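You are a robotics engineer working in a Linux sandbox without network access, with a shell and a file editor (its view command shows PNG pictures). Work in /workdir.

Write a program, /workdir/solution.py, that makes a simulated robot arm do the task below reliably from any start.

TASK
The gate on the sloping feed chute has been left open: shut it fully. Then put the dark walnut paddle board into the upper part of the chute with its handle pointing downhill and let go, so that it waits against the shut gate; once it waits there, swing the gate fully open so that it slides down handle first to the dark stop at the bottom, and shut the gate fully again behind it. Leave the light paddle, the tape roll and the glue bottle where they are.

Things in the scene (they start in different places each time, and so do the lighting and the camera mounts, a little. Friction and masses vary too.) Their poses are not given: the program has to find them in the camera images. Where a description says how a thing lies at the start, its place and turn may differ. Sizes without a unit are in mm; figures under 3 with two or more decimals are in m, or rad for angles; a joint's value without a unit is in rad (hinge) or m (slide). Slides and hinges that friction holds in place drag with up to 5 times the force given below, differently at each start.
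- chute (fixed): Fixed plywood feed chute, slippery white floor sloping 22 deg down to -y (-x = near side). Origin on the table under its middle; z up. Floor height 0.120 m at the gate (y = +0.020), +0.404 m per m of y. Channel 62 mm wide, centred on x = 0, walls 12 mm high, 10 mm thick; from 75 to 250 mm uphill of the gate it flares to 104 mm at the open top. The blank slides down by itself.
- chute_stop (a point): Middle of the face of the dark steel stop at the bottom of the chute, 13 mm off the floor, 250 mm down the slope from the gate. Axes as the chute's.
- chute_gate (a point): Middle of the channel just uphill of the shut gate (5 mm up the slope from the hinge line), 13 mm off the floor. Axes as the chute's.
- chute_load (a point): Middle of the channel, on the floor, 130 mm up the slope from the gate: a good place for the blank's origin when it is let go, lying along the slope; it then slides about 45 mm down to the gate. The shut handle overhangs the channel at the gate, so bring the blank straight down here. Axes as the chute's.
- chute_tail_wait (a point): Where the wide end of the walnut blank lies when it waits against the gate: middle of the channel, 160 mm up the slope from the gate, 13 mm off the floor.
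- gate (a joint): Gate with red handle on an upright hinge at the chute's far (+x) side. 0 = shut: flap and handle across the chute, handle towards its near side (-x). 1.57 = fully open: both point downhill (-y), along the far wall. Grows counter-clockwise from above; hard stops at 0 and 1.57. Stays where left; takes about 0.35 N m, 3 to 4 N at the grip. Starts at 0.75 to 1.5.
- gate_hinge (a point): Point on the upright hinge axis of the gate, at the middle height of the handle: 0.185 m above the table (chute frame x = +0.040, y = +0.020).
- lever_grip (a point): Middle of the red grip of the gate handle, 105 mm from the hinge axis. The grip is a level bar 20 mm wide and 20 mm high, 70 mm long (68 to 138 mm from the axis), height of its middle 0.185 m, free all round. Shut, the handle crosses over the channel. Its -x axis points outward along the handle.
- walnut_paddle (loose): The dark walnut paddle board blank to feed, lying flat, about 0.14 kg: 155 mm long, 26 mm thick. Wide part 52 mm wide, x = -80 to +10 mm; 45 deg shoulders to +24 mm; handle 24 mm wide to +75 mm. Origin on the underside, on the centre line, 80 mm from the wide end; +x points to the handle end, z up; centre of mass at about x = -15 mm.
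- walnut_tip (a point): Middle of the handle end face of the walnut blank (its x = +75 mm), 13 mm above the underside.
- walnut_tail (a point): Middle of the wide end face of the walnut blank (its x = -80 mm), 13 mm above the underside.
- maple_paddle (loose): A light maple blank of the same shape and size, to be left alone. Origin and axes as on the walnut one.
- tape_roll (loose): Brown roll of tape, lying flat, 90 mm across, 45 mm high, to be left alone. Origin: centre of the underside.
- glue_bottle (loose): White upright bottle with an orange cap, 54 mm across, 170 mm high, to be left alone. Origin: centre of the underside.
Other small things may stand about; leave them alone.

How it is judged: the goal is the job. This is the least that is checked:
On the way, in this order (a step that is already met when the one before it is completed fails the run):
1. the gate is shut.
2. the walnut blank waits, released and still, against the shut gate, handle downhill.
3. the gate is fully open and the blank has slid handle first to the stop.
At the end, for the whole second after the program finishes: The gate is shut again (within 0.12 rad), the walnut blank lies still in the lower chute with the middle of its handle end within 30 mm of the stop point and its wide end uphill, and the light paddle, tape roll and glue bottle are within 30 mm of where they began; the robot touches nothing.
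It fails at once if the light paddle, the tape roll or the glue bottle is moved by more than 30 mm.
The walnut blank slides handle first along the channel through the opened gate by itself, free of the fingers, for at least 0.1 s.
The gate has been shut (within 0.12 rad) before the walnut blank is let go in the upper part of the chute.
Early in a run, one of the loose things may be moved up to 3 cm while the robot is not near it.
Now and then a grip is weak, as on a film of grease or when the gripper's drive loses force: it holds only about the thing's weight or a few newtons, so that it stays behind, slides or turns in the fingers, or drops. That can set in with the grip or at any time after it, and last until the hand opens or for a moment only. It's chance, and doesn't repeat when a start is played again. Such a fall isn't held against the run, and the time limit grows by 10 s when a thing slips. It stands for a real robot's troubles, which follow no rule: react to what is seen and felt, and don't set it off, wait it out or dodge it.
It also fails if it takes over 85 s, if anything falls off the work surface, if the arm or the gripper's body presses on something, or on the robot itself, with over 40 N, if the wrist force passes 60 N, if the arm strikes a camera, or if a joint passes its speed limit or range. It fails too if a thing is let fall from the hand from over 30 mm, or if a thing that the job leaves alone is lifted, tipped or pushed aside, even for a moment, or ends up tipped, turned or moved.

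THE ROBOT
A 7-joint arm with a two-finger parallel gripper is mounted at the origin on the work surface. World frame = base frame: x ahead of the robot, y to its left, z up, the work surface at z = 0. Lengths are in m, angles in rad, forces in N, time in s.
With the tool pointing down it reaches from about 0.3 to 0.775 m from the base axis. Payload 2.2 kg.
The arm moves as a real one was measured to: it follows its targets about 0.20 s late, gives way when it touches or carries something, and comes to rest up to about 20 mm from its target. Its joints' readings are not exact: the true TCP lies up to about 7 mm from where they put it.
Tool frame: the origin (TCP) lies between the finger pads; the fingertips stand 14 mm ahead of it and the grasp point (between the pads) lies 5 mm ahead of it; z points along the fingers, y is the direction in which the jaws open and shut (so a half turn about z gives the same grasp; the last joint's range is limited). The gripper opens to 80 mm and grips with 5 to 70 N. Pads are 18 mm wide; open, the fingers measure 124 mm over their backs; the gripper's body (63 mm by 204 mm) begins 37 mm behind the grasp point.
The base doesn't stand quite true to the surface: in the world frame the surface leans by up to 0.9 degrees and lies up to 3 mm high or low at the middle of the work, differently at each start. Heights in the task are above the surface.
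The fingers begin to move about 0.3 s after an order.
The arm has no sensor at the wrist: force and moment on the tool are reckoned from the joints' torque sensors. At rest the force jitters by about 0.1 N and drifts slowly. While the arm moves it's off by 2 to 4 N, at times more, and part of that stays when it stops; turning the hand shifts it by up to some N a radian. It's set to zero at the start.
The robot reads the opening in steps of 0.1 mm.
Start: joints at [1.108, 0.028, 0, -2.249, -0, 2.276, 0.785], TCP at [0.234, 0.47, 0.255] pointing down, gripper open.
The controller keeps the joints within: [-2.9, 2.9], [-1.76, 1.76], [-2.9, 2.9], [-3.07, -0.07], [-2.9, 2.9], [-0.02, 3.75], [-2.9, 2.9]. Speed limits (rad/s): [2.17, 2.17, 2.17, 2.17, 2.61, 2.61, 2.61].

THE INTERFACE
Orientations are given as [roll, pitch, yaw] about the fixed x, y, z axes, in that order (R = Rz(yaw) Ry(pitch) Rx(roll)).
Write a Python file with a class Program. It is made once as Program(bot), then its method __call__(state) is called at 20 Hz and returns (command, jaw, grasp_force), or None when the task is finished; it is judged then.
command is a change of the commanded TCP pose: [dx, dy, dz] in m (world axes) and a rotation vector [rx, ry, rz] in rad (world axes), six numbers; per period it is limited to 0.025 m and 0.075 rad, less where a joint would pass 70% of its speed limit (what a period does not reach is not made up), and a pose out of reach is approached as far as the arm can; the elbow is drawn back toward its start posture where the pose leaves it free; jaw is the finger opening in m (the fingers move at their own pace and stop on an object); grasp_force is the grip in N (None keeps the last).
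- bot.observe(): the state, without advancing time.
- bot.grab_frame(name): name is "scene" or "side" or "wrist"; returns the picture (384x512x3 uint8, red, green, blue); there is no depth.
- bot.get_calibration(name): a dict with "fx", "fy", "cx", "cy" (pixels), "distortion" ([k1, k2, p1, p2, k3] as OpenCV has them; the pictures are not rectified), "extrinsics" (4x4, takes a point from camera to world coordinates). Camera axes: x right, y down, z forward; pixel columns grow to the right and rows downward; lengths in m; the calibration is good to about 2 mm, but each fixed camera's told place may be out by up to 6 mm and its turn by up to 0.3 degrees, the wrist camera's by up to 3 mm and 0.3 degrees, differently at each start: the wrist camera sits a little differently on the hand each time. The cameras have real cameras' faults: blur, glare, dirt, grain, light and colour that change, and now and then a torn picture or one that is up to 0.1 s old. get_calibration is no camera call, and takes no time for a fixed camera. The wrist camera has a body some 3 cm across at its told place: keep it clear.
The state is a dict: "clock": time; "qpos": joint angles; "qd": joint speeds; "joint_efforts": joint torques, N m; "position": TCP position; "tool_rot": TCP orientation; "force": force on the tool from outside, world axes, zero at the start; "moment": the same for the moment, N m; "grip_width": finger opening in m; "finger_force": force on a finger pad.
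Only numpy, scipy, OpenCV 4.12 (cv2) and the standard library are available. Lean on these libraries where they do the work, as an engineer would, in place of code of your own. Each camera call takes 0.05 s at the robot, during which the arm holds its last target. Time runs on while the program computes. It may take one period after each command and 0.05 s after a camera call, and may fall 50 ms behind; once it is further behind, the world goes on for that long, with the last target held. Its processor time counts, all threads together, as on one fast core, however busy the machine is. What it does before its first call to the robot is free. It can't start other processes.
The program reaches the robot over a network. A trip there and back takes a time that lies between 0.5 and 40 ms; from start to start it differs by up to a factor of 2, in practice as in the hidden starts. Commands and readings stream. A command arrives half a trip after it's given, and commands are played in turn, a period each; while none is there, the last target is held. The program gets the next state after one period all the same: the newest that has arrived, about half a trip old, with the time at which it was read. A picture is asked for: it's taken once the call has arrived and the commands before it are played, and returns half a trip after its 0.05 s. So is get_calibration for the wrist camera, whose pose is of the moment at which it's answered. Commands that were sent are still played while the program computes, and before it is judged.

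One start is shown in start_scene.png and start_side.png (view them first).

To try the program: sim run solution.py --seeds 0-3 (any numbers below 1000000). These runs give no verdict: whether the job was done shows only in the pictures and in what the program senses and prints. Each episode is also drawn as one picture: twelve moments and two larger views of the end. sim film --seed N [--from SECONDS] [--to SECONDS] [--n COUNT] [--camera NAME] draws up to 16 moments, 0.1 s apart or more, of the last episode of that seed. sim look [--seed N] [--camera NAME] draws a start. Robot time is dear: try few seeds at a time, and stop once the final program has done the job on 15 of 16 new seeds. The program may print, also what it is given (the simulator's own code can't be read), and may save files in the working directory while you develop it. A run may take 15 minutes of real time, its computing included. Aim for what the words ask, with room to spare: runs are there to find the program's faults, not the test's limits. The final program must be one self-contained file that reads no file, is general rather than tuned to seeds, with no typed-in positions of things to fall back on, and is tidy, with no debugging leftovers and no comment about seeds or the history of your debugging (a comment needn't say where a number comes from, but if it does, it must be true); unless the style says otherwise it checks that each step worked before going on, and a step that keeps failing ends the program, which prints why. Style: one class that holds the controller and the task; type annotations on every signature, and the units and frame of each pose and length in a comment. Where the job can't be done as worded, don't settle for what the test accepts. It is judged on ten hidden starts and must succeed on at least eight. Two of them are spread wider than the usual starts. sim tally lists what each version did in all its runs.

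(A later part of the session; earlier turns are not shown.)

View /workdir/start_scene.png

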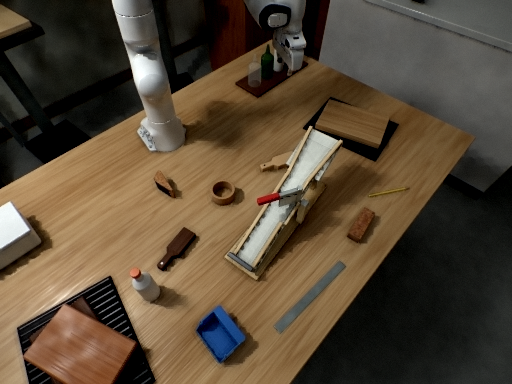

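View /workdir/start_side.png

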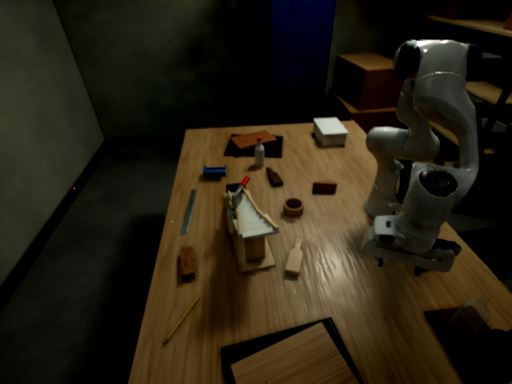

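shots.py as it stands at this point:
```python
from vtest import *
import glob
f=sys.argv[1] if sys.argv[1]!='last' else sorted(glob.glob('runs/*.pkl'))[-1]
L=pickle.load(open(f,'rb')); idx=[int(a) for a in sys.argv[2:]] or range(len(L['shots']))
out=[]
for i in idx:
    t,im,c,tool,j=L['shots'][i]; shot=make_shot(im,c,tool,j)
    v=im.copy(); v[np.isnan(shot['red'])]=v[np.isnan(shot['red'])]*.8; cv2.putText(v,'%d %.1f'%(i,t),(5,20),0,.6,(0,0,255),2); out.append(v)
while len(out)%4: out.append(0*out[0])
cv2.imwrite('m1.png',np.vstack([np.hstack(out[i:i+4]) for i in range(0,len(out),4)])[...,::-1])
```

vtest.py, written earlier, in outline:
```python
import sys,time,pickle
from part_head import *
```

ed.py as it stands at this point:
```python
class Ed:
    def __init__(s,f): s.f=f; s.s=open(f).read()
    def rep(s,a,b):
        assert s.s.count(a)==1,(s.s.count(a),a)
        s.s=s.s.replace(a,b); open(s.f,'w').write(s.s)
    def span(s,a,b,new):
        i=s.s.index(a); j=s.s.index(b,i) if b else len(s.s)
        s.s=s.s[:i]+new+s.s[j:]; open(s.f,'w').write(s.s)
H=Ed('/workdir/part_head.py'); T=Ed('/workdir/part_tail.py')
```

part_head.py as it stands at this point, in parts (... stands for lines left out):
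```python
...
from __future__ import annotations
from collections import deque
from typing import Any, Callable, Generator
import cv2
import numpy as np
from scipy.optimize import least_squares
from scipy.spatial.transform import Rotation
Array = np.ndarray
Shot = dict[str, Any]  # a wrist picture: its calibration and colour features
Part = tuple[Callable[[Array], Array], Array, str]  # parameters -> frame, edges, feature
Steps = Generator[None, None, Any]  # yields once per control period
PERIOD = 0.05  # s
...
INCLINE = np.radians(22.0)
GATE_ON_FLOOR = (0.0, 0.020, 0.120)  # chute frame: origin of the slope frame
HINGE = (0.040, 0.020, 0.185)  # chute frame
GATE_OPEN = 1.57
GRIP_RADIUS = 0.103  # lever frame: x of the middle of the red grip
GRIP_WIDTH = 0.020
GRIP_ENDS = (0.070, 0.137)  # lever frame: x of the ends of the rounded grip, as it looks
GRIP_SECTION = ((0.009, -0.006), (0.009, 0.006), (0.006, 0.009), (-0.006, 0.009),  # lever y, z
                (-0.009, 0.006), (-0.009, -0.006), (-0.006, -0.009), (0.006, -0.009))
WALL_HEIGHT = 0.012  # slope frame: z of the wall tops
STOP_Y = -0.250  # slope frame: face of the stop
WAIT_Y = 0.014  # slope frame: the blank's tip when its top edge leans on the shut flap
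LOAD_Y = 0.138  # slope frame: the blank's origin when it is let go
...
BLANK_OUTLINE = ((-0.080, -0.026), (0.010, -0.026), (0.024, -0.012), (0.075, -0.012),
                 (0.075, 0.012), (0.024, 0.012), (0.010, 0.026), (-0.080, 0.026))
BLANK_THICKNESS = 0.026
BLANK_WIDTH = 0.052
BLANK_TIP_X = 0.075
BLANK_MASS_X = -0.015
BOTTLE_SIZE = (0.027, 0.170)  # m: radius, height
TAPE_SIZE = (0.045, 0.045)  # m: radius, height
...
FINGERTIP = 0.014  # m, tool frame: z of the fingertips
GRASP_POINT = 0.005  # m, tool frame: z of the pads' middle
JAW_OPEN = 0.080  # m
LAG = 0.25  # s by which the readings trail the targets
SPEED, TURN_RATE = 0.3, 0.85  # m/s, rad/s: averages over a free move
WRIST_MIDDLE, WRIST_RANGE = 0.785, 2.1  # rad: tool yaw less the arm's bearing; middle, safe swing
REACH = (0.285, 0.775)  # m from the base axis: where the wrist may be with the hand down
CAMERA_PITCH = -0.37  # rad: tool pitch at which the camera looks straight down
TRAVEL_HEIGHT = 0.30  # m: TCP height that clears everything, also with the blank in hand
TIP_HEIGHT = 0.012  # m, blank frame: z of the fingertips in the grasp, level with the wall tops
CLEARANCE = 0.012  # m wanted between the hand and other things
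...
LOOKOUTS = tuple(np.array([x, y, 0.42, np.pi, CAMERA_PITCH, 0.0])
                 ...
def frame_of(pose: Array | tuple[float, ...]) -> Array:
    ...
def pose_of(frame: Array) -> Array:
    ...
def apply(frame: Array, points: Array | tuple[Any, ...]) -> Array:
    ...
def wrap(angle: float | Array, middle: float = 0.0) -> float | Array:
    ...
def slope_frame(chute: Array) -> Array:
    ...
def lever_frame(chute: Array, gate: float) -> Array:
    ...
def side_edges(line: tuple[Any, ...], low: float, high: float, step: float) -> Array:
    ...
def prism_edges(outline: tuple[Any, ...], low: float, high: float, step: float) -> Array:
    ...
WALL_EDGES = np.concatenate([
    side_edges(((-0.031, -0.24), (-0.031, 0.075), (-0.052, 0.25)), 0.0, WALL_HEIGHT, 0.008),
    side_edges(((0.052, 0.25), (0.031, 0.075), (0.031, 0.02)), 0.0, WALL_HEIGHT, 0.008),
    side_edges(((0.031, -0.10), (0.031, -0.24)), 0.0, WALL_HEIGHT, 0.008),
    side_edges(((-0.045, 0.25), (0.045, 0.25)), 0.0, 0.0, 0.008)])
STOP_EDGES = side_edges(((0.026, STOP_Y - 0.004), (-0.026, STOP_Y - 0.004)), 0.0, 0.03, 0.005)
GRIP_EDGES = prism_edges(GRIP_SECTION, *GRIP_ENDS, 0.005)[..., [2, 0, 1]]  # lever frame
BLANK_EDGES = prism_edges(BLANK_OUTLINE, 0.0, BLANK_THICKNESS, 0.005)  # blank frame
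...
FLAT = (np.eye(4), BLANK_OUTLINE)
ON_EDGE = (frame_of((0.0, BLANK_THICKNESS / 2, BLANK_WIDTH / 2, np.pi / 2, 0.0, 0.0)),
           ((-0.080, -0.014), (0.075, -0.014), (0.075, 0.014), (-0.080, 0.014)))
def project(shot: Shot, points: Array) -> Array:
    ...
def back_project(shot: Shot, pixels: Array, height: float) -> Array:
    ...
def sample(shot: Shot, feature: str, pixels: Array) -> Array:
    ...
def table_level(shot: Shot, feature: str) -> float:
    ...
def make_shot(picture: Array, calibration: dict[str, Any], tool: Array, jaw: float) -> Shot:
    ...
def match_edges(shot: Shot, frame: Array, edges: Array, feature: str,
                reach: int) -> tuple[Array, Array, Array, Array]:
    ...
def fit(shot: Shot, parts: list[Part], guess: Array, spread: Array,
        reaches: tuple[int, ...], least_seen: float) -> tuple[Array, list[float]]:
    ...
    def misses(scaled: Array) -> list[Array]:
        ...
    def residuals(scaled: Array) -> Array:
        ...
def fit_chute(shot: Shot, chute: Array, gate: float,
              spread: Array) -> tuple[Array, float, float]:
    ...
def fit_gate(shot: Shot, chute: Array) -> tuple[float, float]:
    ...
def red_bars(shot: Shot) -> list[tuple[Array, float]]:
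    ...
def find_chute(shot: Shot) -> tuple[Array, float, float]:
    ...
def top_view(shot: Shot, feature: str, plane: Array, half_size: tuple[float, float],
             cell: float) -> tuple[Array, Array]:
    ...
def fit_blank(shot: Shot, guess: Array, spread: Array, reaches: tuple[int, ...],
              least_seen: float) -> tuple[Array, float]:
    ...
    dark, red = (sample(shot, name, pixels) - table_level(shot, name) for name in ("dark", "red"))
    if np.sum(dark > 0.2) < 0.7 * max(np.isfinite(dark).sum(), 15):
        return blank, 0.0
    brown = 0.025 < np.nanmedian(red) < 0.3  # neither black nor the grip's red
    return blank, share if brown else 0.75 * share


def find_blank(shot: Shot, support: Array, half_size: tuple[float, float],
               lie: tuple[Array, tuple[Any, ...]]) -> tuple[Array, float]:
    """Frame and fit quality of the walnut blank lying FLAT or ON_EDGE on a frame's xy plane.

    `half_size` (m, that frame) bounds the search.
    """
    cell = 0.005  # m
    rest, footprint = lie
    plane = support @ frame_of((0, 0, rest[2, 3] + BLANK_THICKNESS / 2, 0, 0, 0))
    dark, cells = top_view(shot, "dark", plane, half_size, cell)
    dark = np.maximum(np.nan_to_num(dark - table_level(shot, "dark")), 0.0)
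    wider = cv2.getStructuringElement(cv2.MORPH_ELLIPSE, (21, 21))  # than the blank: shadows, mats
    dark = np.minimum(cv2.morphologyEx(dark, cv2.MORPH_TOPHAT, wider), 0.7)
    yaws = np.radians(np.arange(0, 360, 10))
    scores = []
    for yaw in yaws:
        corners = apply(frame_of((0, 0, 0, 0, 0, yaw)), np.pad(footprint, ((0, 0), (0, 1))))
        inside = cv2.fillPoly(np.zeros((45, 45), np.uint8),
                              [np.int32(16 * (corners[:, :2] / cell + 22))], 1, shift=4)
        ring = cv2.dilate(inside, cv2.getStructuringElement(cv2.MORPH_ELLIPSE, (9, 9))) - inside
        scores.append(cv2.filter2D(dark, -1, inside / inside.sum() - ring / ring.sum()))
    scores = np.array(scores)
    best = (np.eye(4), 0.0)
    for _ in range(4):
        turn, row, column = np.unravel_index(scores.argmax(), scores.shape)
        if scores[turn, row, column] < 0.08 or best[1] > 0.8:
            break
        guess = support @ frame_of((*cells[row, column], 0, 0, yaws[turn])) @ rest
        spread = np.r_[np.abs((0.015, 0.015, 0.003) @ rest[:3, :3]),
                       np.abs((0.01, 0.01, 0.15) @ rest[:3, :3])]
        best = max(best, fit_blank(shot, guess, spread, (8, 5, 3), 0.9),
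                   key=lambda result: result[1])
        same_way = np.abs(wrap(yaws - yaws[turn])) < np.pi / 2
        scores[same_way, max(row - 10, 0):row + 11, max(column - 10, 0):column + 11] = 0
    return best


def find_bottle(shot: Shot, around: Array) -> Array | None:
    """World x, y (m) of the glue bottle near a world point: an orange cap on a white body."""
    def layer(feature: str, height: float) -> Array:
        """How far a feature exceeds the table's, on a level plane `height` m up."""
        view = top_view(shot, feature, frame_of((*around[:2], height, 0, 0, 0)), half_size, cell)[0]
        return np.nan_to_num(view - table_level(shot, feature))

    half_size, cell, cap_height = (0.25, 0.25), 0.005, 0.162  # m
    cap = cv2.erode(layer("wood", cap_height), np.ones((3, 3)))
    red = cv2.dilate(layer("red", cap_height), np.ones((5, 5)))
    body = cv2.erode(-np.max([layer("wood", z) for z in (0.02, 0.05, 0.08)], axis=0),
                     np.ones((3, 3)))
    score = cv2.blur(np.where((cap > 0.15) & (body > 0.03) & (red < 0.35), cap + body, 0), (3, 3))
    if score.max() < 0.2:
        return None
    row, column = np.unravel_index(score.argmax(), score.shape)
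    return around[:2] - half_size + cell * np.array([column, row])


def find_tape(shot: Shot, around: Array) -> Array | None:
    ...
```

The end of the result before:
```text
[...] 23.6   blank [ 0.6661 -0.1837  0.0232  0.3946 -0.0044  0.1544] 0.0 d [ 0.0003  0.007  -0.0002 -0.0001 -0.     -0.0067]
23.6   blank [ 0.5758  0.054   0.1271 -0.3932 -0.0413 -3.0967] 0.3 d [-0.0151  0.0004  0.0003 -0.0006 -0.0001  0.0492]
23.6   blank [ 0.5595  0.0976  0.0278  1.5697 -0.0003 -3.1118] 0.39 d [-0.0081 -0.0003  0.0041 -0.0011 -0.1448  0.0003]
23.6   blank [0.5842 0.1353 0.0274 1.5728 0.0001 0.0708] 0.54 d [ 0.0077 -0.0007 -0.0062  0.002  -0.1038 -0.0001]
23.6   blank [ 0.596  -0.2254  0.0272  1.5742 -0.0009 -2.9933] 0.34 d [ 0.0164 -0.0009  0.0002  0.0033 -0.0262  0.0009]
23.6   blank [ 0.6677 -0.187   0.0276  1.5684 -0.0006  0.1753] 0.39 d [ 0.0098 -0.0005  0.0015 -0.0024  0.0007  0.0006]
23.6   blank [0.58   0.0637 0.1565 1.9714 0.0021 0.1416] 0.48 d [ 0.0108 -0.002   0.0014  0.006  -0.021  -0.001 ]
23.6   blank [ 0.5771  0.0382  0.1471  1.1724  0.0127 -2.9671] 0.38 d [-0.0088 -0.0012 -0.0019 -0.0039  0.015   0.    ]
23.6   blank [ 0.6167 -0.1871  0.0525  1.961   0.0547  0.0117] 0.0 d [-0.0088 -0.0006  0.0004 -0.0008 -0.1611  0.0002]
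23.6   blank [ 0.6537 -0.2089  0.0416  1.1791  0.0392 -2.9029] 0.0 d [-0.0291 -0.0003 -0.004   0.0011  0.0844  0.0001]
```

```bash
cd /workdir && python3 shots.py runs/r_24137980.pkl 0 3 4 5 && python3 - <<'E'
import cv2,numpy as np
m=cv2.imread('/workdir/m1.png'); m=np.vstack([m[:,:1024],m[:,1024:]]); cv2.imwrite('/workdir/m1.png',cv2.resize(m,None,fx=1.6,fy=1.6,interpolation=cv2.INTER_CUBIC))
E
cat regress.py; ls old/*.pkl | wc -l; ls looks | wc -l; ls looks | head -5; sim look --help | head -20
```

View /workdir/m1.png

```text
from solution import *
import glob,pickle,sys
cv2.setNumThreads(1)
np.set_printoptions(precision=3,suppress=True,linewidth=200)
for f in sys.argv[1:]:
    L=pickle.load(open(f,'rb')); print(f)
    for k,s in enumerate(L['shots']):
        if s[4]<.07: continue
        shot=make_shot(*s[1:]); table=frame_of((.53,0,L['chute'][2],0,0,0)); o=[]
        for lie in (FLAT,ON_EDGE):
            for sup,h in ((table,(.33,.55)),(slope_frame(L['chute']),(.12,.3))):
                b,q=find_blank(shot,sup,h,lie); o.append('%.2f %s'%(q,b[:2,3] if q>.6 else ''))
        print(' ',k,'z %.2f'%s[3][2,3],' | '.join(o), 'chute %.2f'%find_chute(shot)[2] if k<3 else '')
24
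80
s100.png
s101.png
s102.png
s103.png
s104.png
usage: sim look [-h] [--seed SEED] [--camera CAMERA]

options:
  -h, --help       show this help message and exit
  --seed SEED
  --camera CAMERA
```

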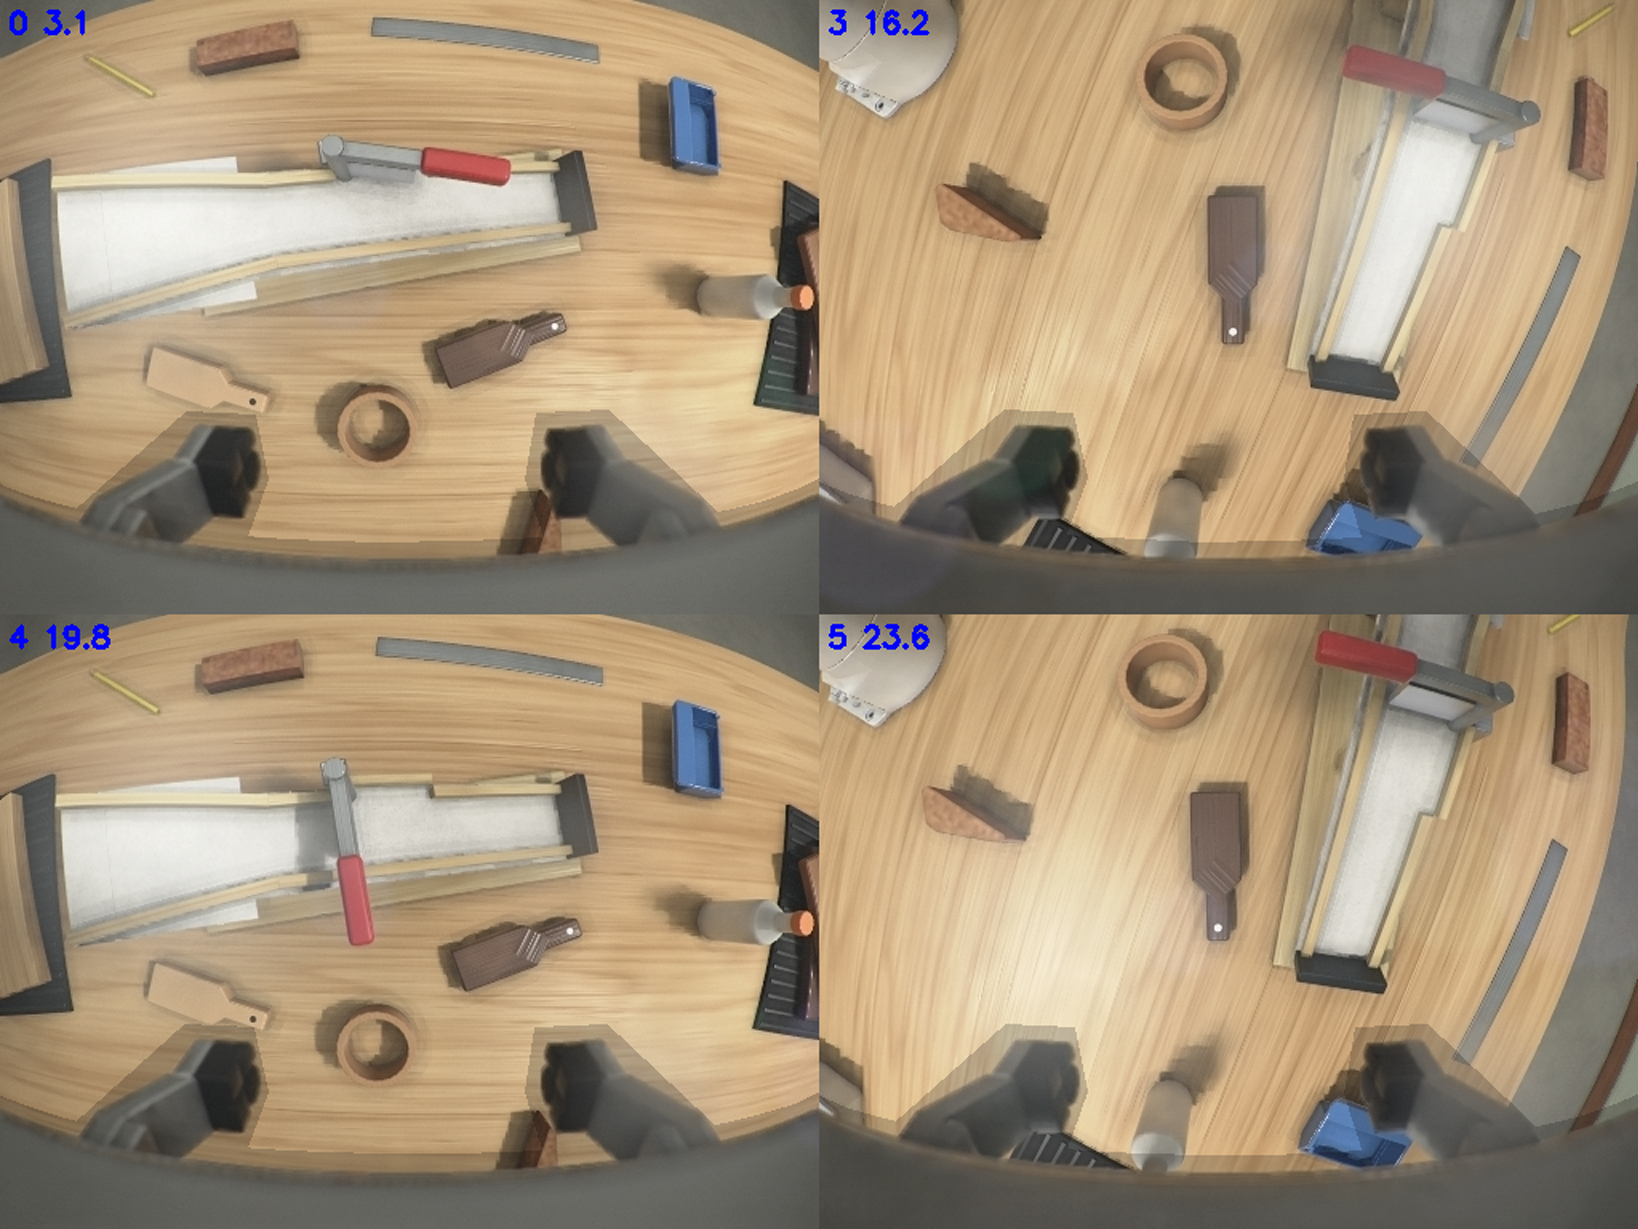

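```bash
cd /workdir && mv runs/* old/ && cat > cand.py <<'E'
import part_head as P
from vtest import *
import glob
rec=[]; cur={}
core = [(x, y, BLANK_THICKNESS / 2) for y, end in ((-0.016, 0.0), (0.0, 0.05), (0.016, 0.0)) for x in np.arange(-0.07, end, 0.005)]
def fb(shot,guess,spread,reaches,least):
    step,(share,)=fit(shot,[(lambda p: guess@frame_of(p),BLANK_EDGES,'dark')],np.zeros(6),spread,reaches,least)
    b=guess@frame_of(step); px=project(shot,apply(b,[core]))
    v={n:sample(shot,n,px) for n in ('dark','red','wood','grey','r','g','b')}
    t={n:table_level(shot,n) for n in v}
    ok=np.sum(v['dark']-t['dark']>0.2)>=0.7*max(np.isfinite(v['dark']).sum(),15)
    cur['n']+=1
    rec.append(dict(cur,share=share,ok=ok,b=b,v={n:np.nanmedian(v[n]) for n in v},t=t,px=np.nanmean(px[0],axis=0)))
    return b,0.0
P.fit_blank=fb
import warnings; warnings.simplefilter('ignore')
src=open('part_head.py').read()
i=src.index('def find_blank'); j=src.index('def find_bottle'); exec(src[i:j].replace('range(4)','range(8)'),P.__dict__)
jobs=[]
for f in sorted(glob.glob('old/*.pkl')):
    L=pickle.load(open(f,'rb'))
    for k,s in enumerate(L['shots']):
        if s[4]>.07 and s[3][2,3]>0.28: jobs.append((f,k,s[1:],L['chute']))
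for f,k,s,ch in jobs:
    shot=make_shot(*s)
    sm=cv2.GaussianBlur(s[0].astype(np.float32),(0,0),0.8)
    for n,c in zip('rgb',cv2.split(sm)): shot[n]=np.where(np.isnan(shot['red']),np.float32(np.nan),c)
    for ln,lie in (('flat',FLAT),('edge',ON_EDGE)):
        for sn,sup,h in (('table',frame_of((.53,0,ch[2],0,0,0)),(.33,.55)),('slope',slope_frame(ch),(.12,.3))):
            cur.update(f=f,k=k,lie=ln,sup=sn,n=0,z=s[2][2,3]); P.find_blank(shot,sup,h,lie)
pickle.dump(rec,open('cand.pk','wb')); print(len(jobs),len(rec))
E
time python3 cand.py; python3 - <<'E'
import pickle,numpy as np
R=pickle.load(open('/workdir/cand.pk','rb'))
for r in R:
    if r['ok'] and r['share']>0.7 and r['lie']=='flat' and r['sup']=='table':
        v,t=r['v'],r['t']
        print(r['f'][6:14],r['k'],'z%.2f'%r['z'],'n',r['n'],'sh %.2f'%r['share'],r['b'][:2,3].round(2),'red %.3f (t %.3f) dark %.2f wood %.2f(t %.2f)'%(v['red'],t['red'],v['dark']-t['dark'],v['wood'],t['wood']),'rgb %d %d %d / %d %d %d'%(v['r'],v['g'],v['b'],t['r'],t['g'],t['b']))
E
```

```text
213 6755
22446926 0 z0.42 n 1 sh 0.99 [ 0.52 -0.21] red 0.028 (t -0.036) dark 0.62 wood 0.22(t 0.39) rgb 88 71 61 / 182 155 111
22446926 1 z0.30 n 2 sh 0.81 [ 0.54 -0.23] red 0.033 (t -0.047) dark 0.64 wood 0.25(t 0.34) rgb 101 78 66 / 196 170 128
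22446926 2 z0.30 n 1 sh 0.96 [ 0.54 -0.22] red 0.023 (t -0.036) dark 0.67 wood 0.24(t 0.36) rgb 79 63 53 / 182 158 119
22446926 3 z0.37 n 2 sh 0.98 [ 0.54 -0.23] red 0.015 (t -0.043) dark 0.57 wood 0.20(t 0.37) rgb 92 77 66 / 186 161 121
22653611 0 z0.42 n 1 sh 0.98 [ 0.44 -0.3 ] red 0.037 (t -0.037) dark 0.67 wood 0.32(t 0.42) rgb 105 79 63 / 224 187 130
22653611 2 z0.30 n 1 sh 0.96 [ 0.45 -0.3 ] red 0.041 (t -0.034) dark 0.71 wood 0.32(t 0.41) rgb 105 78 62 / 227 195 138
22653611 3 z0.37 n 1 sh 1.00 [ 0.45 -0.31] red 0.031 (t -0.040) dark 0.62 wood 0.29(t 0.42) rgb 113 88 72 / 228 188 129
22657134 0 z0.42 n 1 sh 0.99 [0.46 0.14] red 0.086 (t -0.029) dark 0.69 wood 0.30(t 0.37) rgb 121 85 72 / 210 175 128
22657134 3 z0.37 n 1 sh 0.98 [0.44 0.12] red 0.080 (t -0.032) dark 0.82 wood 0.32(t 0.35) rgb 106 73 61 / 228 194 141
22666992 0 z0.42 n 1 sh 0.97 [ 0.46 -0.15] red 0.049 (t -0.046) dark 0.54 wood 0.35(t 0.14) rgb 177 131 103 / 254 251 213
22666992 1 z0.30 n 1 sh 1.00 [ 0.45 -0.16] red 0.052 (t -0.027) dark 0.42 wood 0.35(t 0.11) rgb 198 147 118 / 254 253 223
22666992 2 z0.30 n 1 sh 1.00 [ 0.46 -0.17] red 0.052 (t -0.031) dark 0.46 wood 0.36(t 0.11) rgb 186 136 107 / 254 252 221
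22666992 3 z0.37 n 1 sh 0.98 [ 0.46 -0.18] red 0.044 (t -0.046) dark 0.48 wood 0.33(t 0.15) rgb 187 142 114 / 254 250 212
22672946 0 z0.42 n 1 sh 0.88 [0.47 0.25] red 0.005 (t -0.059) dark 0.63 wood 0.17(t 0.29) rgb 82 73 63 / 188 171 132
22672946 2 z0.30 n 1 sh 0.84 [0.46 0.25] red 0.004 (t -0.054) dark 0.61 wood 0.16(t 0.27) rgb 83 74 65 / 187 173 136
22672946 3 z0.37 n 3 sh 0.95 [0.46 0.25] red 0.005 (t -0.058) dark 0.56 wood 0.15(t 0.29) rgb 87 77 69 / 174 159 121
22672946 5 z0.37 n 1 sh 0.99 [0.47 0.26] red 0.005 (t -0.059) dark 0.56 wood 0.15(t 0.30) rgb 88 78 70 / 174 158 119
22912314 0 z0.42 n 1 sh 0.92 [ 0.51 -0.09] red 0.064 (t -0.015) dark 0.72 wood 0.34(t 0.35) rgb 109 77 62 / 236 196 147
22912314 1 z0.30 n 1 sh 0.99 [ 0.51 -0.1 ] red 0.066 (t -0.013) dark 0.71 wood 0.34(t 0.35) rgb 112 79 63 / 235 196 147
22912314 2 z0.30 n 3 sh 0.95 [ 0.52 -0.12] red 0.064 (t -0.009) dark 0.71 wood 0.34(t 0.35) rgb 110 77 62 / 234 196 147
22912314 3 z0.37 n 1 sh 1.00 [ 0.52 -0.13] red 0.059 (t -0.003) dark 0.66 wood 0.32(t 0.38) rgb 99 71 58 / 221 174 129
22912314 5 z0.30 n 1 sh 0.99 [0.52 0.13] red 0.069 (t -0.009) dark 0.73 wood 0.37(t 0.35) rgb 110 76 60 / 235 196 147
22912314 6 z0.37 n 1 sh 1.00 [0.52 0.14] red 0.060 (t -0.010) dark 0.65 wood 0.31(t 0.36) rgb 111 80 66 / 229 185 136
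22912314 8 z0.30 n 2 sh 0.90 [ 0.51 -0.01] red 0.077 (t -0.018) dark 0.79 wood 0.40(t 0.31) rgb 126 84 67 / 246 216 163
22912314 9 z0.37 n 1 sh 1.00 [ 0.51 -0.01] red 0.063 (t -0.017) dark 0.68 wood 0.31(t 0.35) rgb 117 84 69 / 236 196 146
22912314 11 z0.30 n 1 sh 0.82 [0.48 0.02] red 0.261 (t -0.009) dark 1.01 wood 0.45(t 0.35) rgb 160 75 60 / 234 197 147
22912314 12 z0.37 n 1 sh 1.00 [0.48 0.02] red 0.061 (t -0.012) dark 0.66 wood 0.31(t 0.36) rgb 117 84 70 / 235 193 143
22921973 0 z0.42 n 2 sh 0.97 [ 0.5  -0.21] red 0.020 (t -0.056) dark 0.58 wood 0.34(t 0.44) rgb 110 85 65 / 203 171 117
22921973 1 z0.30 n 5 sh 0.93 [ 0.48 -0.21] red 0.010 (t -0.057) dark 0.47 wood 0.27(t 0.42) rgb 135 112 91 / 219 186 128
22921973 2 z0.30 n 3 sh 0.81 [ 0.48 -0.21] red 0.013 (t -0.056) dark 0.49 wood 0.29(t 0.41) rgb 125 101 82 / 208 177 122
22921973 3 z0.37 n 1 sh 1.00 [ 0.48 -0.22] red 0.028 (t -0.054) dark 0.69 wood 0.40(t 0.45) rgb 98 72 52 / 211 174 117
22921973 5 z0.37 n 1 sh 1.00 [ 0.48 -0.22] red 0.029 (t -0.053) dark 0.69 wood 0.40(t 0.45) rgb 95 69 50 / 207 170 114
22921973 7 z0.30 n 3 sh 0.75 [ 0.5  -0.22] red 0.013 (t -0.056) dark 0.49 wood 0.30(t 0.42) rgb 119 96 76 / 199 169 116
22921973 8 z0.37 n 1 sh 0.98 [ 0.5  -0.22] red 0.021 (t -0.054) dark 0.56 wood 0.33(t 0.44) rgb 114 88 68 / 203 171 116
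22921973 11 z0.37 n 1 sh 1.00 [ 0.54 -0.08] red 0.024 (t -0.055) dark 0.64 wood 0.36(t 0.44) rgb 103 78 59 / 204 172 117
22921973 13 z0.30 n 7 sh 0.82 [ 0.57 -0.09] red 0.011 (t -0.056) dark 0.55 wood 0.30(t 0.42) rgb 112 90 71 / 204 173 120
22921973 14 z0.37 n 1 sh 0.89 [ 0.57 -0.1 ] red 0.029 (t -0.055) dark 0.70 wood 0.41(t 0.43) rgb 96 69 50 / 208 174 119
22922680 0 z0.42 n 1 sh 0.98 [ 0.51 -0.24] red 0.063 (t -0.016) dark 0.69 wood 0.34(t 0.36) rgb 105 74 59 / 220 180 133
22922680 1 z0.30 n 1 sh 1.00 [ 0.53 -0.25] red 0.067 (t -0.017) dark 0.69 wood 0.36(t 0.36) rgb 106 73 57 / 216 181 135
22922680 2 z0.30 n 1 sh 0.96 [ 0.53 -0.25] red 0.069 (t -0.017) dark 0.69 wood 0.36(t 0.34) rgb 116 80 63 / 224 192 145
22922680 3 z0.37 n 1 sh 0.94 [ 0.53 -0.26] red 0.060 (t -0.014) dark 0.62 wood 0.30(t 0.38) rgb 111 81 67 / 216 175 128
22922680 5 z0.30 n 1 sh 0.96 [ 0.55 -0.26] red 0.068 (t -0.015) dark 0.68 wood 0.36(t 0.35) rgb 112 77 61 / 217 184 139
22922680 6 z0.37 n 1 sh 0.91 [ 0.55 -0.27] red 0.060 (t -0.015) dark 0.61 wood 0.30(t 0.38) rgb 113 82 69 / 216 174 128
22922680 12 z0.37 n 5 sh 0.71 [0.64 0.51] red -0.001 (t -0.014) dark 0.70 wood 0.03(t 0.38) rgb 57 56 54 / 215 174 127
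22922680 17 z0.37 n 2 sh 0.74 [0.39 0.54] red -0.005 (t -0.010) dark 1.14 wood 0.07(t 0.39) rgb 18 16 14 / 203 164 120
23206678 0 z0.42 n 1 sh 0.88 [ 0.37 -0.32] red 0.034 (t -0.063) dark 0.73 wood 0.40(t 0.41) rgb 100 72 53 / 215 185 129
23206678 2 z0.30 n 1 sh 0.98 [ 0.39 -0.32] red 0.034 (t -0.057) dark 0.80 wood 0.39(t 0.39) rgb 87 63 46 / 211 187 132
23206678 3 z0.37 n 1 sh 1.00 [ 0.39 -0.33] red 0.030 (t -0.063) dark 0.68 wood 0.35(t 0.42) rgb 114 85 65 / 220 187 127
23206682 0 z0.42 n 1 sh 0.81 [0.39 0.28] red 0.029 (t -0.045) dark 0.74 wood 0.35(t 0.37) rgb 89 66 50 / 223 190 137
23206682 1 z0.30 n 1 sh 0.77 [0.37 0.25] red 0.027 (t -0.042) dark 0.65 wood 0.28(t 0.36) rgb 105 82 67 / 222 190 139
23206682 2 z0.30 n 1 sh 0.92 [0.37 0.25] red 0.029 (t -0.041) dark 0.68 wood 0.34(t 0.35) rgb 99 75 57 / 219 189 140
23206682 3 z0.37 n 1 sh 0.98 [0.37 0.25] red 0.025 (t -0.041) dark 0.62 wood 0.27(t 0.37) rgb 105 84 69 / 218 185 132
23206689 0 z0.42 n 1 sh 1.00 [0.45 0.3 ] red 0.049 (t -0.006) dark 0.49 wood 0.26(t 0.40) rgb 114 87 73 / 195 155 112
23206689 0 z0.42 n 4 sh 0.71 [0.47 0.49] red 0.010 (t -0.006) dark 0.79 wood 0.22(t 0.40) rgb 40 37 30 / 195 155 112
23206689 0 z0.42 n 6 sh 0.74 [0.47 0.49] red 0.010 (t -0.006) dark 0.79 wood 0.14(t 0.40) rgb 45 40 32 / 195 155 112
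23206689 3 z0.37 n 1 sh 0.98 [0.42 0.31] red 0.052 (t -0.006) dark 0.63 wood 0.32(t 0.40) rgb 95 67 54 / 198 157 113
23206689 6 z0.42 n 1 sh 0.92 [0.55 0.16] red 0.049 (t -0.006) dark 0.55 wood 0.30(t 0.40) rgb 104 77 63 / 195 155 113
23206689 6 z0.42 n 5 sh 0.72 [0.47 0.49] red 0.007 (t -0.006) dark 0.74 wood 0.14(t 0.40) rgb 51 44 41 / 195 155 113
23206689 7 z0.37 n 1 sh 0.94 [0.55 0.15] red 0.056 (t -0.006) dark 0.66 wood 0.35(t 0.40) rgb 89 62 49 / 192 152 110
23206768 0 z0.42 n 1 sh 1.00 [0.5  0.13] red 0.029 (t -0.038) dark 0.98 wood 0.50(t 0.45) rgb 51 34 21 / 206 167 113
23206768 3 z0.42 n 1 sh 1.00 [0.51 0.15] red 0.029 (t -0.038) dark 0.88 wood 0.47(t 0.45) rgb 62 42 27 / 204 166 112
23206768 4 z0.42 n 1 sh 1.00 [0.51 0.16] red 0.020 (t -0.039) dark 0.80 wood 0.39(t 0.45) rgb 73 53 37 / 215 175 118
23206768 5 z0.42 n 1 sh 0.99 [0.51 0.14] red 0.033 (t -0.038) dark 0.87 wood 0.49(t 0.45) rgb 65 43 28 / 211 171 115
23206768 6 z0.37 n 1 sh 1.00 [0.51 0.15] red 0.024 (t -0.037) dark 0.82 wood 0.44(t 0.46) rgb 67 46 31 / 205 165 111
23387040 0 z0.42 n 1 sh 0.97 [0.45 0.32] red 0.050 (t -0.040) dark 0.76 wood 0.52(t 0.44) rgb 87 56 36 / 200 164 112
23387040 0 z0.42 n 2 sh 0.71 [ 0.54 -0.56] red -0.008 (t -0.040) dark 0.95 wood 0.18(t 0.44) rgb 36 33 26 / 200 164 112
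23387040 2 z0.30 n 2 sh 0.89 [0.44 0.29] red 0.047 (t -0.042) dark 0.84 wood 0.53(t 0.41) rgb 74 47 30 / 204 169 118
23387040 3 z0.37 n 1 sh 1.00 [0.43 0.3 ] red 0.044 (t -0.041) dark 0.66 wood 0.46(t 0.45) rgb 104 71 50 / 207 166 113
23387122 0 z0.42 n 1 sh 0.77 [ 0.4  -0.22] red 0.057 (t -0.054) dark 0.82 wood 0.46(t 0.42) rgb 94 63 44 / 213 181 125
23387122 2 z0.30 n 2 sh 0.86 [ 0.38 -0.21] red 0.057 (t -0.053) dark 0.84 wood 0.45(t 0.41) rgb 92 61 44 / 220 190 133
23387122 3 z0.37 n 1 sh 0.99 [ 0.39 -0.22] red 0.050 (t -0.052) dark 0.82 wood 0.43(t 0.44) rgb 79 53 38 / 183 154 104
23387137 0 z0.42 n 1 sh 1.00 [0.53 0.12] red 0.040 (t -0.034) dark 0.72 wood 0.35(t 0.42) rgb 87 63 48 / 197 164 113
23387137 1 z0.30 n 1 sh 0.72 [0.55 0.12] red 0.036 (t -0.033) dark 0.68 wood 0.33(t 0.37) rgb 87 64 49 / 193 164 118
23387137 2 z0.30 n 5 sh 0.75 [0.55 0.12] red 0.037 (t -0.034) dark 0.71 wood 0.33(t 0.39) rgb 87 65 50 / 203 170 123
23387137 3 z0.37 n 1 sh 0.99 [0.54 0.12] red 0.041 (t -0.035) dark 0.64 wood 0.33(t 0.41) rgb 103 76 60 / 205 172 122
23387140 0 z0.42 n 1 sh 0.99 [0.44 0.16] red 0.025 (t -0.071) dark 0.53 wood 0.25(t 0.26) rgb 157 127 107 / 240 227 173
23387140 1 z0.30 n 4 sh 0.77 [0.44 0.18] red 0.018 (t -0.061) dark 0.40 wood 0.19(t 0.22) rgb 171 146 126 / 228 217 171
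23387140 2 z0.30 n 1 sh 1.00 [0.43 0.19] red 0.024 (t -0.063) dark 0.55 wood 0.24(t 0.24) rgb 129 107 91 / 242 232 180
23387140 3 z0.37 n 1 sh 1.00 [0.43 0.19] red 0.023 (t -0.066) dark 0.49 wood 0.26(t 0.23) rgb 168 138 115 / 247 238 188
23431925 1 z0.30 n 1 sh 0.86 [0.39 0.25] red 0.052 (t -0.042) dark 0.74 wood 0.48(t 0.40) rgb 91 60 41 / 194 166 118
23431925 3 z0.42 n 1 sh 0.78 [0.39 0.25] red 0.050 (t -0.042) dark 0.73 wood 0.45(t 0.41) rgb 92 62 44 / 192 161 113
23431925 4 z0.37 n 1 sh 1.00 [0.39 0.25] red 0.043 (t -0.043) dark 0.70 wood 0.40(t 0.41) rgb 93 66 49 / 191 160 110
23432040 0 z0.42 n 1 sh 0.98 [0.48 0.31] red 0.065 (t 0.005) dark 0.60 wood 0.30(t 0.39) rgb 96 68 57 / 188 148 108
23432040 2 z0.30 n 1 sh 0.96 [0.48 0.31] red 0.068 (t 0.001) dark 0.70 wood 0.37(t 0.38) rgb 89 60 47 / 193 158 119
23432040 3 z0.37 n 2 sh 1.00 [0.47 0.32] red 0.061 (t 0.003) dark 0.61 wood 0.27(t 0.39) rgb 101 75 64 / 212 165 121
23433845 0 z0.42 n 1 sh 1.00 [ 0.46 -0.11] red 0.002 (t -0.072) dark 0.53 wood 0.27(t 0.38) rgb 111 93 74 / 195 174 123
23433845 1 z0.30 n 2 sh 0.82 [ 0.48 -0.1 ] red 0.006 (t -0.072) dark 0.45 wood 0.26(t 0.36) rgb 135 110 90 / 189 176 130
23433845 2 z0.30 n 1 sh 0.98 [ 0.48 -0.1 ] red 0.002 (t -0.070) dark 0.52 wood 0.27(t 0.36) rgb 118 97 77 / 193 178 129
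23433845 3 z0.37 n 1 sh 0.99 [ 0.48 -0.11] red 0.012 (t -0.073) dark 0.69 wood 0.34(t 0.37) rgb 92 72 54 / 201 180 128
23433845 5 z0.37 n 1 sh 0.96 [ 0.48 -0.11] red 0.010 (t -0.073) dark 0.69 wood 0.29(t 0.36) rgb 95 76 60 / 204 182 130
23433845 7 z0.37 n 1 sh 0.97 [ 0.48 -0.1 ] red 0.011 (t -0.073) dark 0.72 wood 0.30(t 0.37) rgb 88 69 55 / 201 179 128
23433877 0 z0.42 n 1 sh 0.99 [ 0.43 -0.19] red 0.070 (t -0.017) dark 0.68 wood 0.47(t 0.56) rgb 102 65 46 / 194 144 89
23433877 1 z0.30 n 1 sh 0.91 [ 0.43 -0.21] red 0.076 (t -0.024) dark 0.77 wood 0.49(t 0.50) rgb 105 67 47 / 224 171 110
23433877 2 z0.30 n 1 sh 1.00 [ 0.43 -0.21] red 0.072 (t -0.018) dark 0.71 wood 0.49(t 0.55) rgb 102 65 45 / 205 153 96
23433877 3 z0.37 n 1 sh 1.00 [ 0.43 -0.22] red 0.072 (t -0.031) dark 0.67 wood 0.44(t 0.53) rgb 134 89 65 / 230 180 113
23743986 0 z0.42 n 1 sh 1.00 [ 0.46 -0.11] red 0.001 (t -0.072) dark 0.53 wood 0.27(t 0.38) rgb 111 93 74 / 195 174 123
23743986 1 z0.30 n 2 sh 0.83 [ 0.48 -0.11] red 0.007 (t -0.072) dark 0.47 wood 0.26(t 0.36) rgb 130 106 87 / 186 174 128
23743986 2 z0.30 n 1 sh 0.99 [ 0.48 -0.1 ] red 0.003 (t -0.070) dark 0.53 wood 0.28(t 0.36) rgb 117 97 77 / 193 178 129
23743986 3 z0.37 n 1 sh 0.99 [ 0.48 -0.11] red 0.014 (t -0.073) dark 0.72 wood 0.34(t 0.38) rgb 88 68 51 / 197 177 127
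23820614 0 z0.42 n 1 sh 1.00 [0.45 0.3 ] red 0.048 (t -0.006) dark 0.49 wood 0.26(t 0.40) rgb 115 87 74 / 195 155 112
23820614 0 z0.42 n 4 sh 0.70 [0.47 0.49] red 0.010 (t -0.006) dark 0.79 wood 0.25(t 0.40) rgb 41 37 30 / 195 155 112
23820614 0 z0.42 n 6 sh 0.72 [0.47 0.49] red 0.010 (t -0.006) dark 0.79 wood 0.15(t 0.40) rgb 45 40 32 / 195 155 112
23820614 3 z0.37 n 1 sh 0.98 [0.42 0.31] red 0.054 (t -0.006) dark 0.65 wood 0.33(t 0.41) rgb 93 66 53 / 196 155 111
23820614 6 z0.42 n 1 sh 0.91 [0.43 0.3 ] red 0.047 (t -0.006) dark 0.48 wood 0.27(t 0.40) rgb 115 87 74 / 195 155 112
23820614 6 z0.42 n 5 sh 0.72 [0.47 0.49] red 0.010 (t -0.006) dark 0.80 wood 0.15(t 0.40) rgb 45 39 35 / 195 155 112
23820614 7 z0.37 n 1 sh 1.00 [0.43 0.31] red 0.055 (t -0.006) dark 0.64 wood 0.34(t 0.40) rgb 94 67 52 / 198 157 112
23820614 9 z0.30 n 2 sh 0.77 [0.45 0.23] red 0.045 (t -0.006) dark 0.43 wood 0.26(t 0.39) rgb 123 95 80 / 196 157 116
23820614 10 z0.37 n 1 sh 1.00 [0.44 0.23] red 0.053 (t -0.006) dark 0.63 wood 0.33(t 0.41) rgb 92 66 52 / 195 154 111
23820616 0 z0.42 n 1 sh 0.81 [0.39 0.28] red 0.029 (t -0.045) dark 0.74 wood 0.35(t 0.37) rgb 89 66 50 / 223 191 138
23820616 1 z0.30 n 1 sh 0.76 [0.37 0.25] red 0.026 (t -0.048) dark 0.66 wood 0.28(t 0.36) rgb 108 83 67 / 226 195 143
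23820616 2 z0.30 n 1 sh 0.98 [0.37 0.25] red 0.029 (t -0.041) dark 0.67 wood 0.34(t 0.34) rgb 102 77 60 / 222 192 142
23820616 3 z0.37 n 1 sh 0.98 [0.37 0.25] red 0.024 (t -0.042) dark 0.61 wood 0.26(t 0.37) rgb 107 85 70 / 219 185 133
23820616 5 z0.37 n 1 sh 0.95 [0.39 0.25] red 0.027 (t -0.042) dark 0.65 wood 0.27(t 0.37) rgb 102 80 67 / 218 184 131
23820660 0 z0.42 n 1 sh 1.00 [0.5  0.13] red 0.029 (t -0.038) dark 0.98 wood 0.50(t 0.45) rgb 51 34 21 / 206 167 113
23820660 3 z0.37 n 1 sh 1.00 [0.51 0.14] red 0.026 (t -0.038) dark 0.83 wood 0.43(t 0.46) rgb 68 47 31 / 206 166 112
23820660 5 z0.37 n 1 sh 1.00 [0.51 0.15] red 0.024 (t -0.037) dark 0.81 wood 0.42(t 0.45) rgb 69 48 33 / 207 167 113
23820660 7 z0.30 n 1 sh 1.00 [0.47 0.16] red 0.032 (t -0.038) dark 0.85 wood 0.50(t 0.45) rgb 67 44 28 / 202 168 114
23820660 8 z0.37 n 1 sh 1.00 [0.47 0.16] red 0.024 (t -0.037) dark 0.81 wood 0.43(t 0.46) rgb 71 49 33 / 206 166 113
24137980 0 z0.42 n 4 sh 0.74 [ 0.46 -0.12] red 0.028 (t -0.021) dark 0.44 wood 0.19(t 0.31) rgb 119 99 86 / 196 167 127
24137980 4 z0.42 n 1 sh 0.72 [ 0.61 -0.57] red -0.007 (t -0.021) dark 0.79 wood 0.01(t 0.31) rgb 39 38 37 / 188 160 121
24137980 4 z0.42 n 3 sh 0.74 [ 0.48 -0.14] red 0.026 (t -0.021) dark 0.40 wood 0.20(t 0.31) rgb 119 99 87 / 188 160 121
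24137980 7 z0.42 n 3 sh 1.00 [ 0.48 -0.14] red 0.030 (t -0.022) dark 0.48 wood 0.20(t 0.32) rgb 109 91 79 / 196 164 123
24137980 7 z0.42 n 7 sh 0.71 [0.58 0.15] red 0.016 (t -0.022) dark 0.43 wood 0.22(t 0.32) rgb 156 99 92 / 196 164 123

real	2m4.929s
user	2m5.105s
sys	0m0.176s
```

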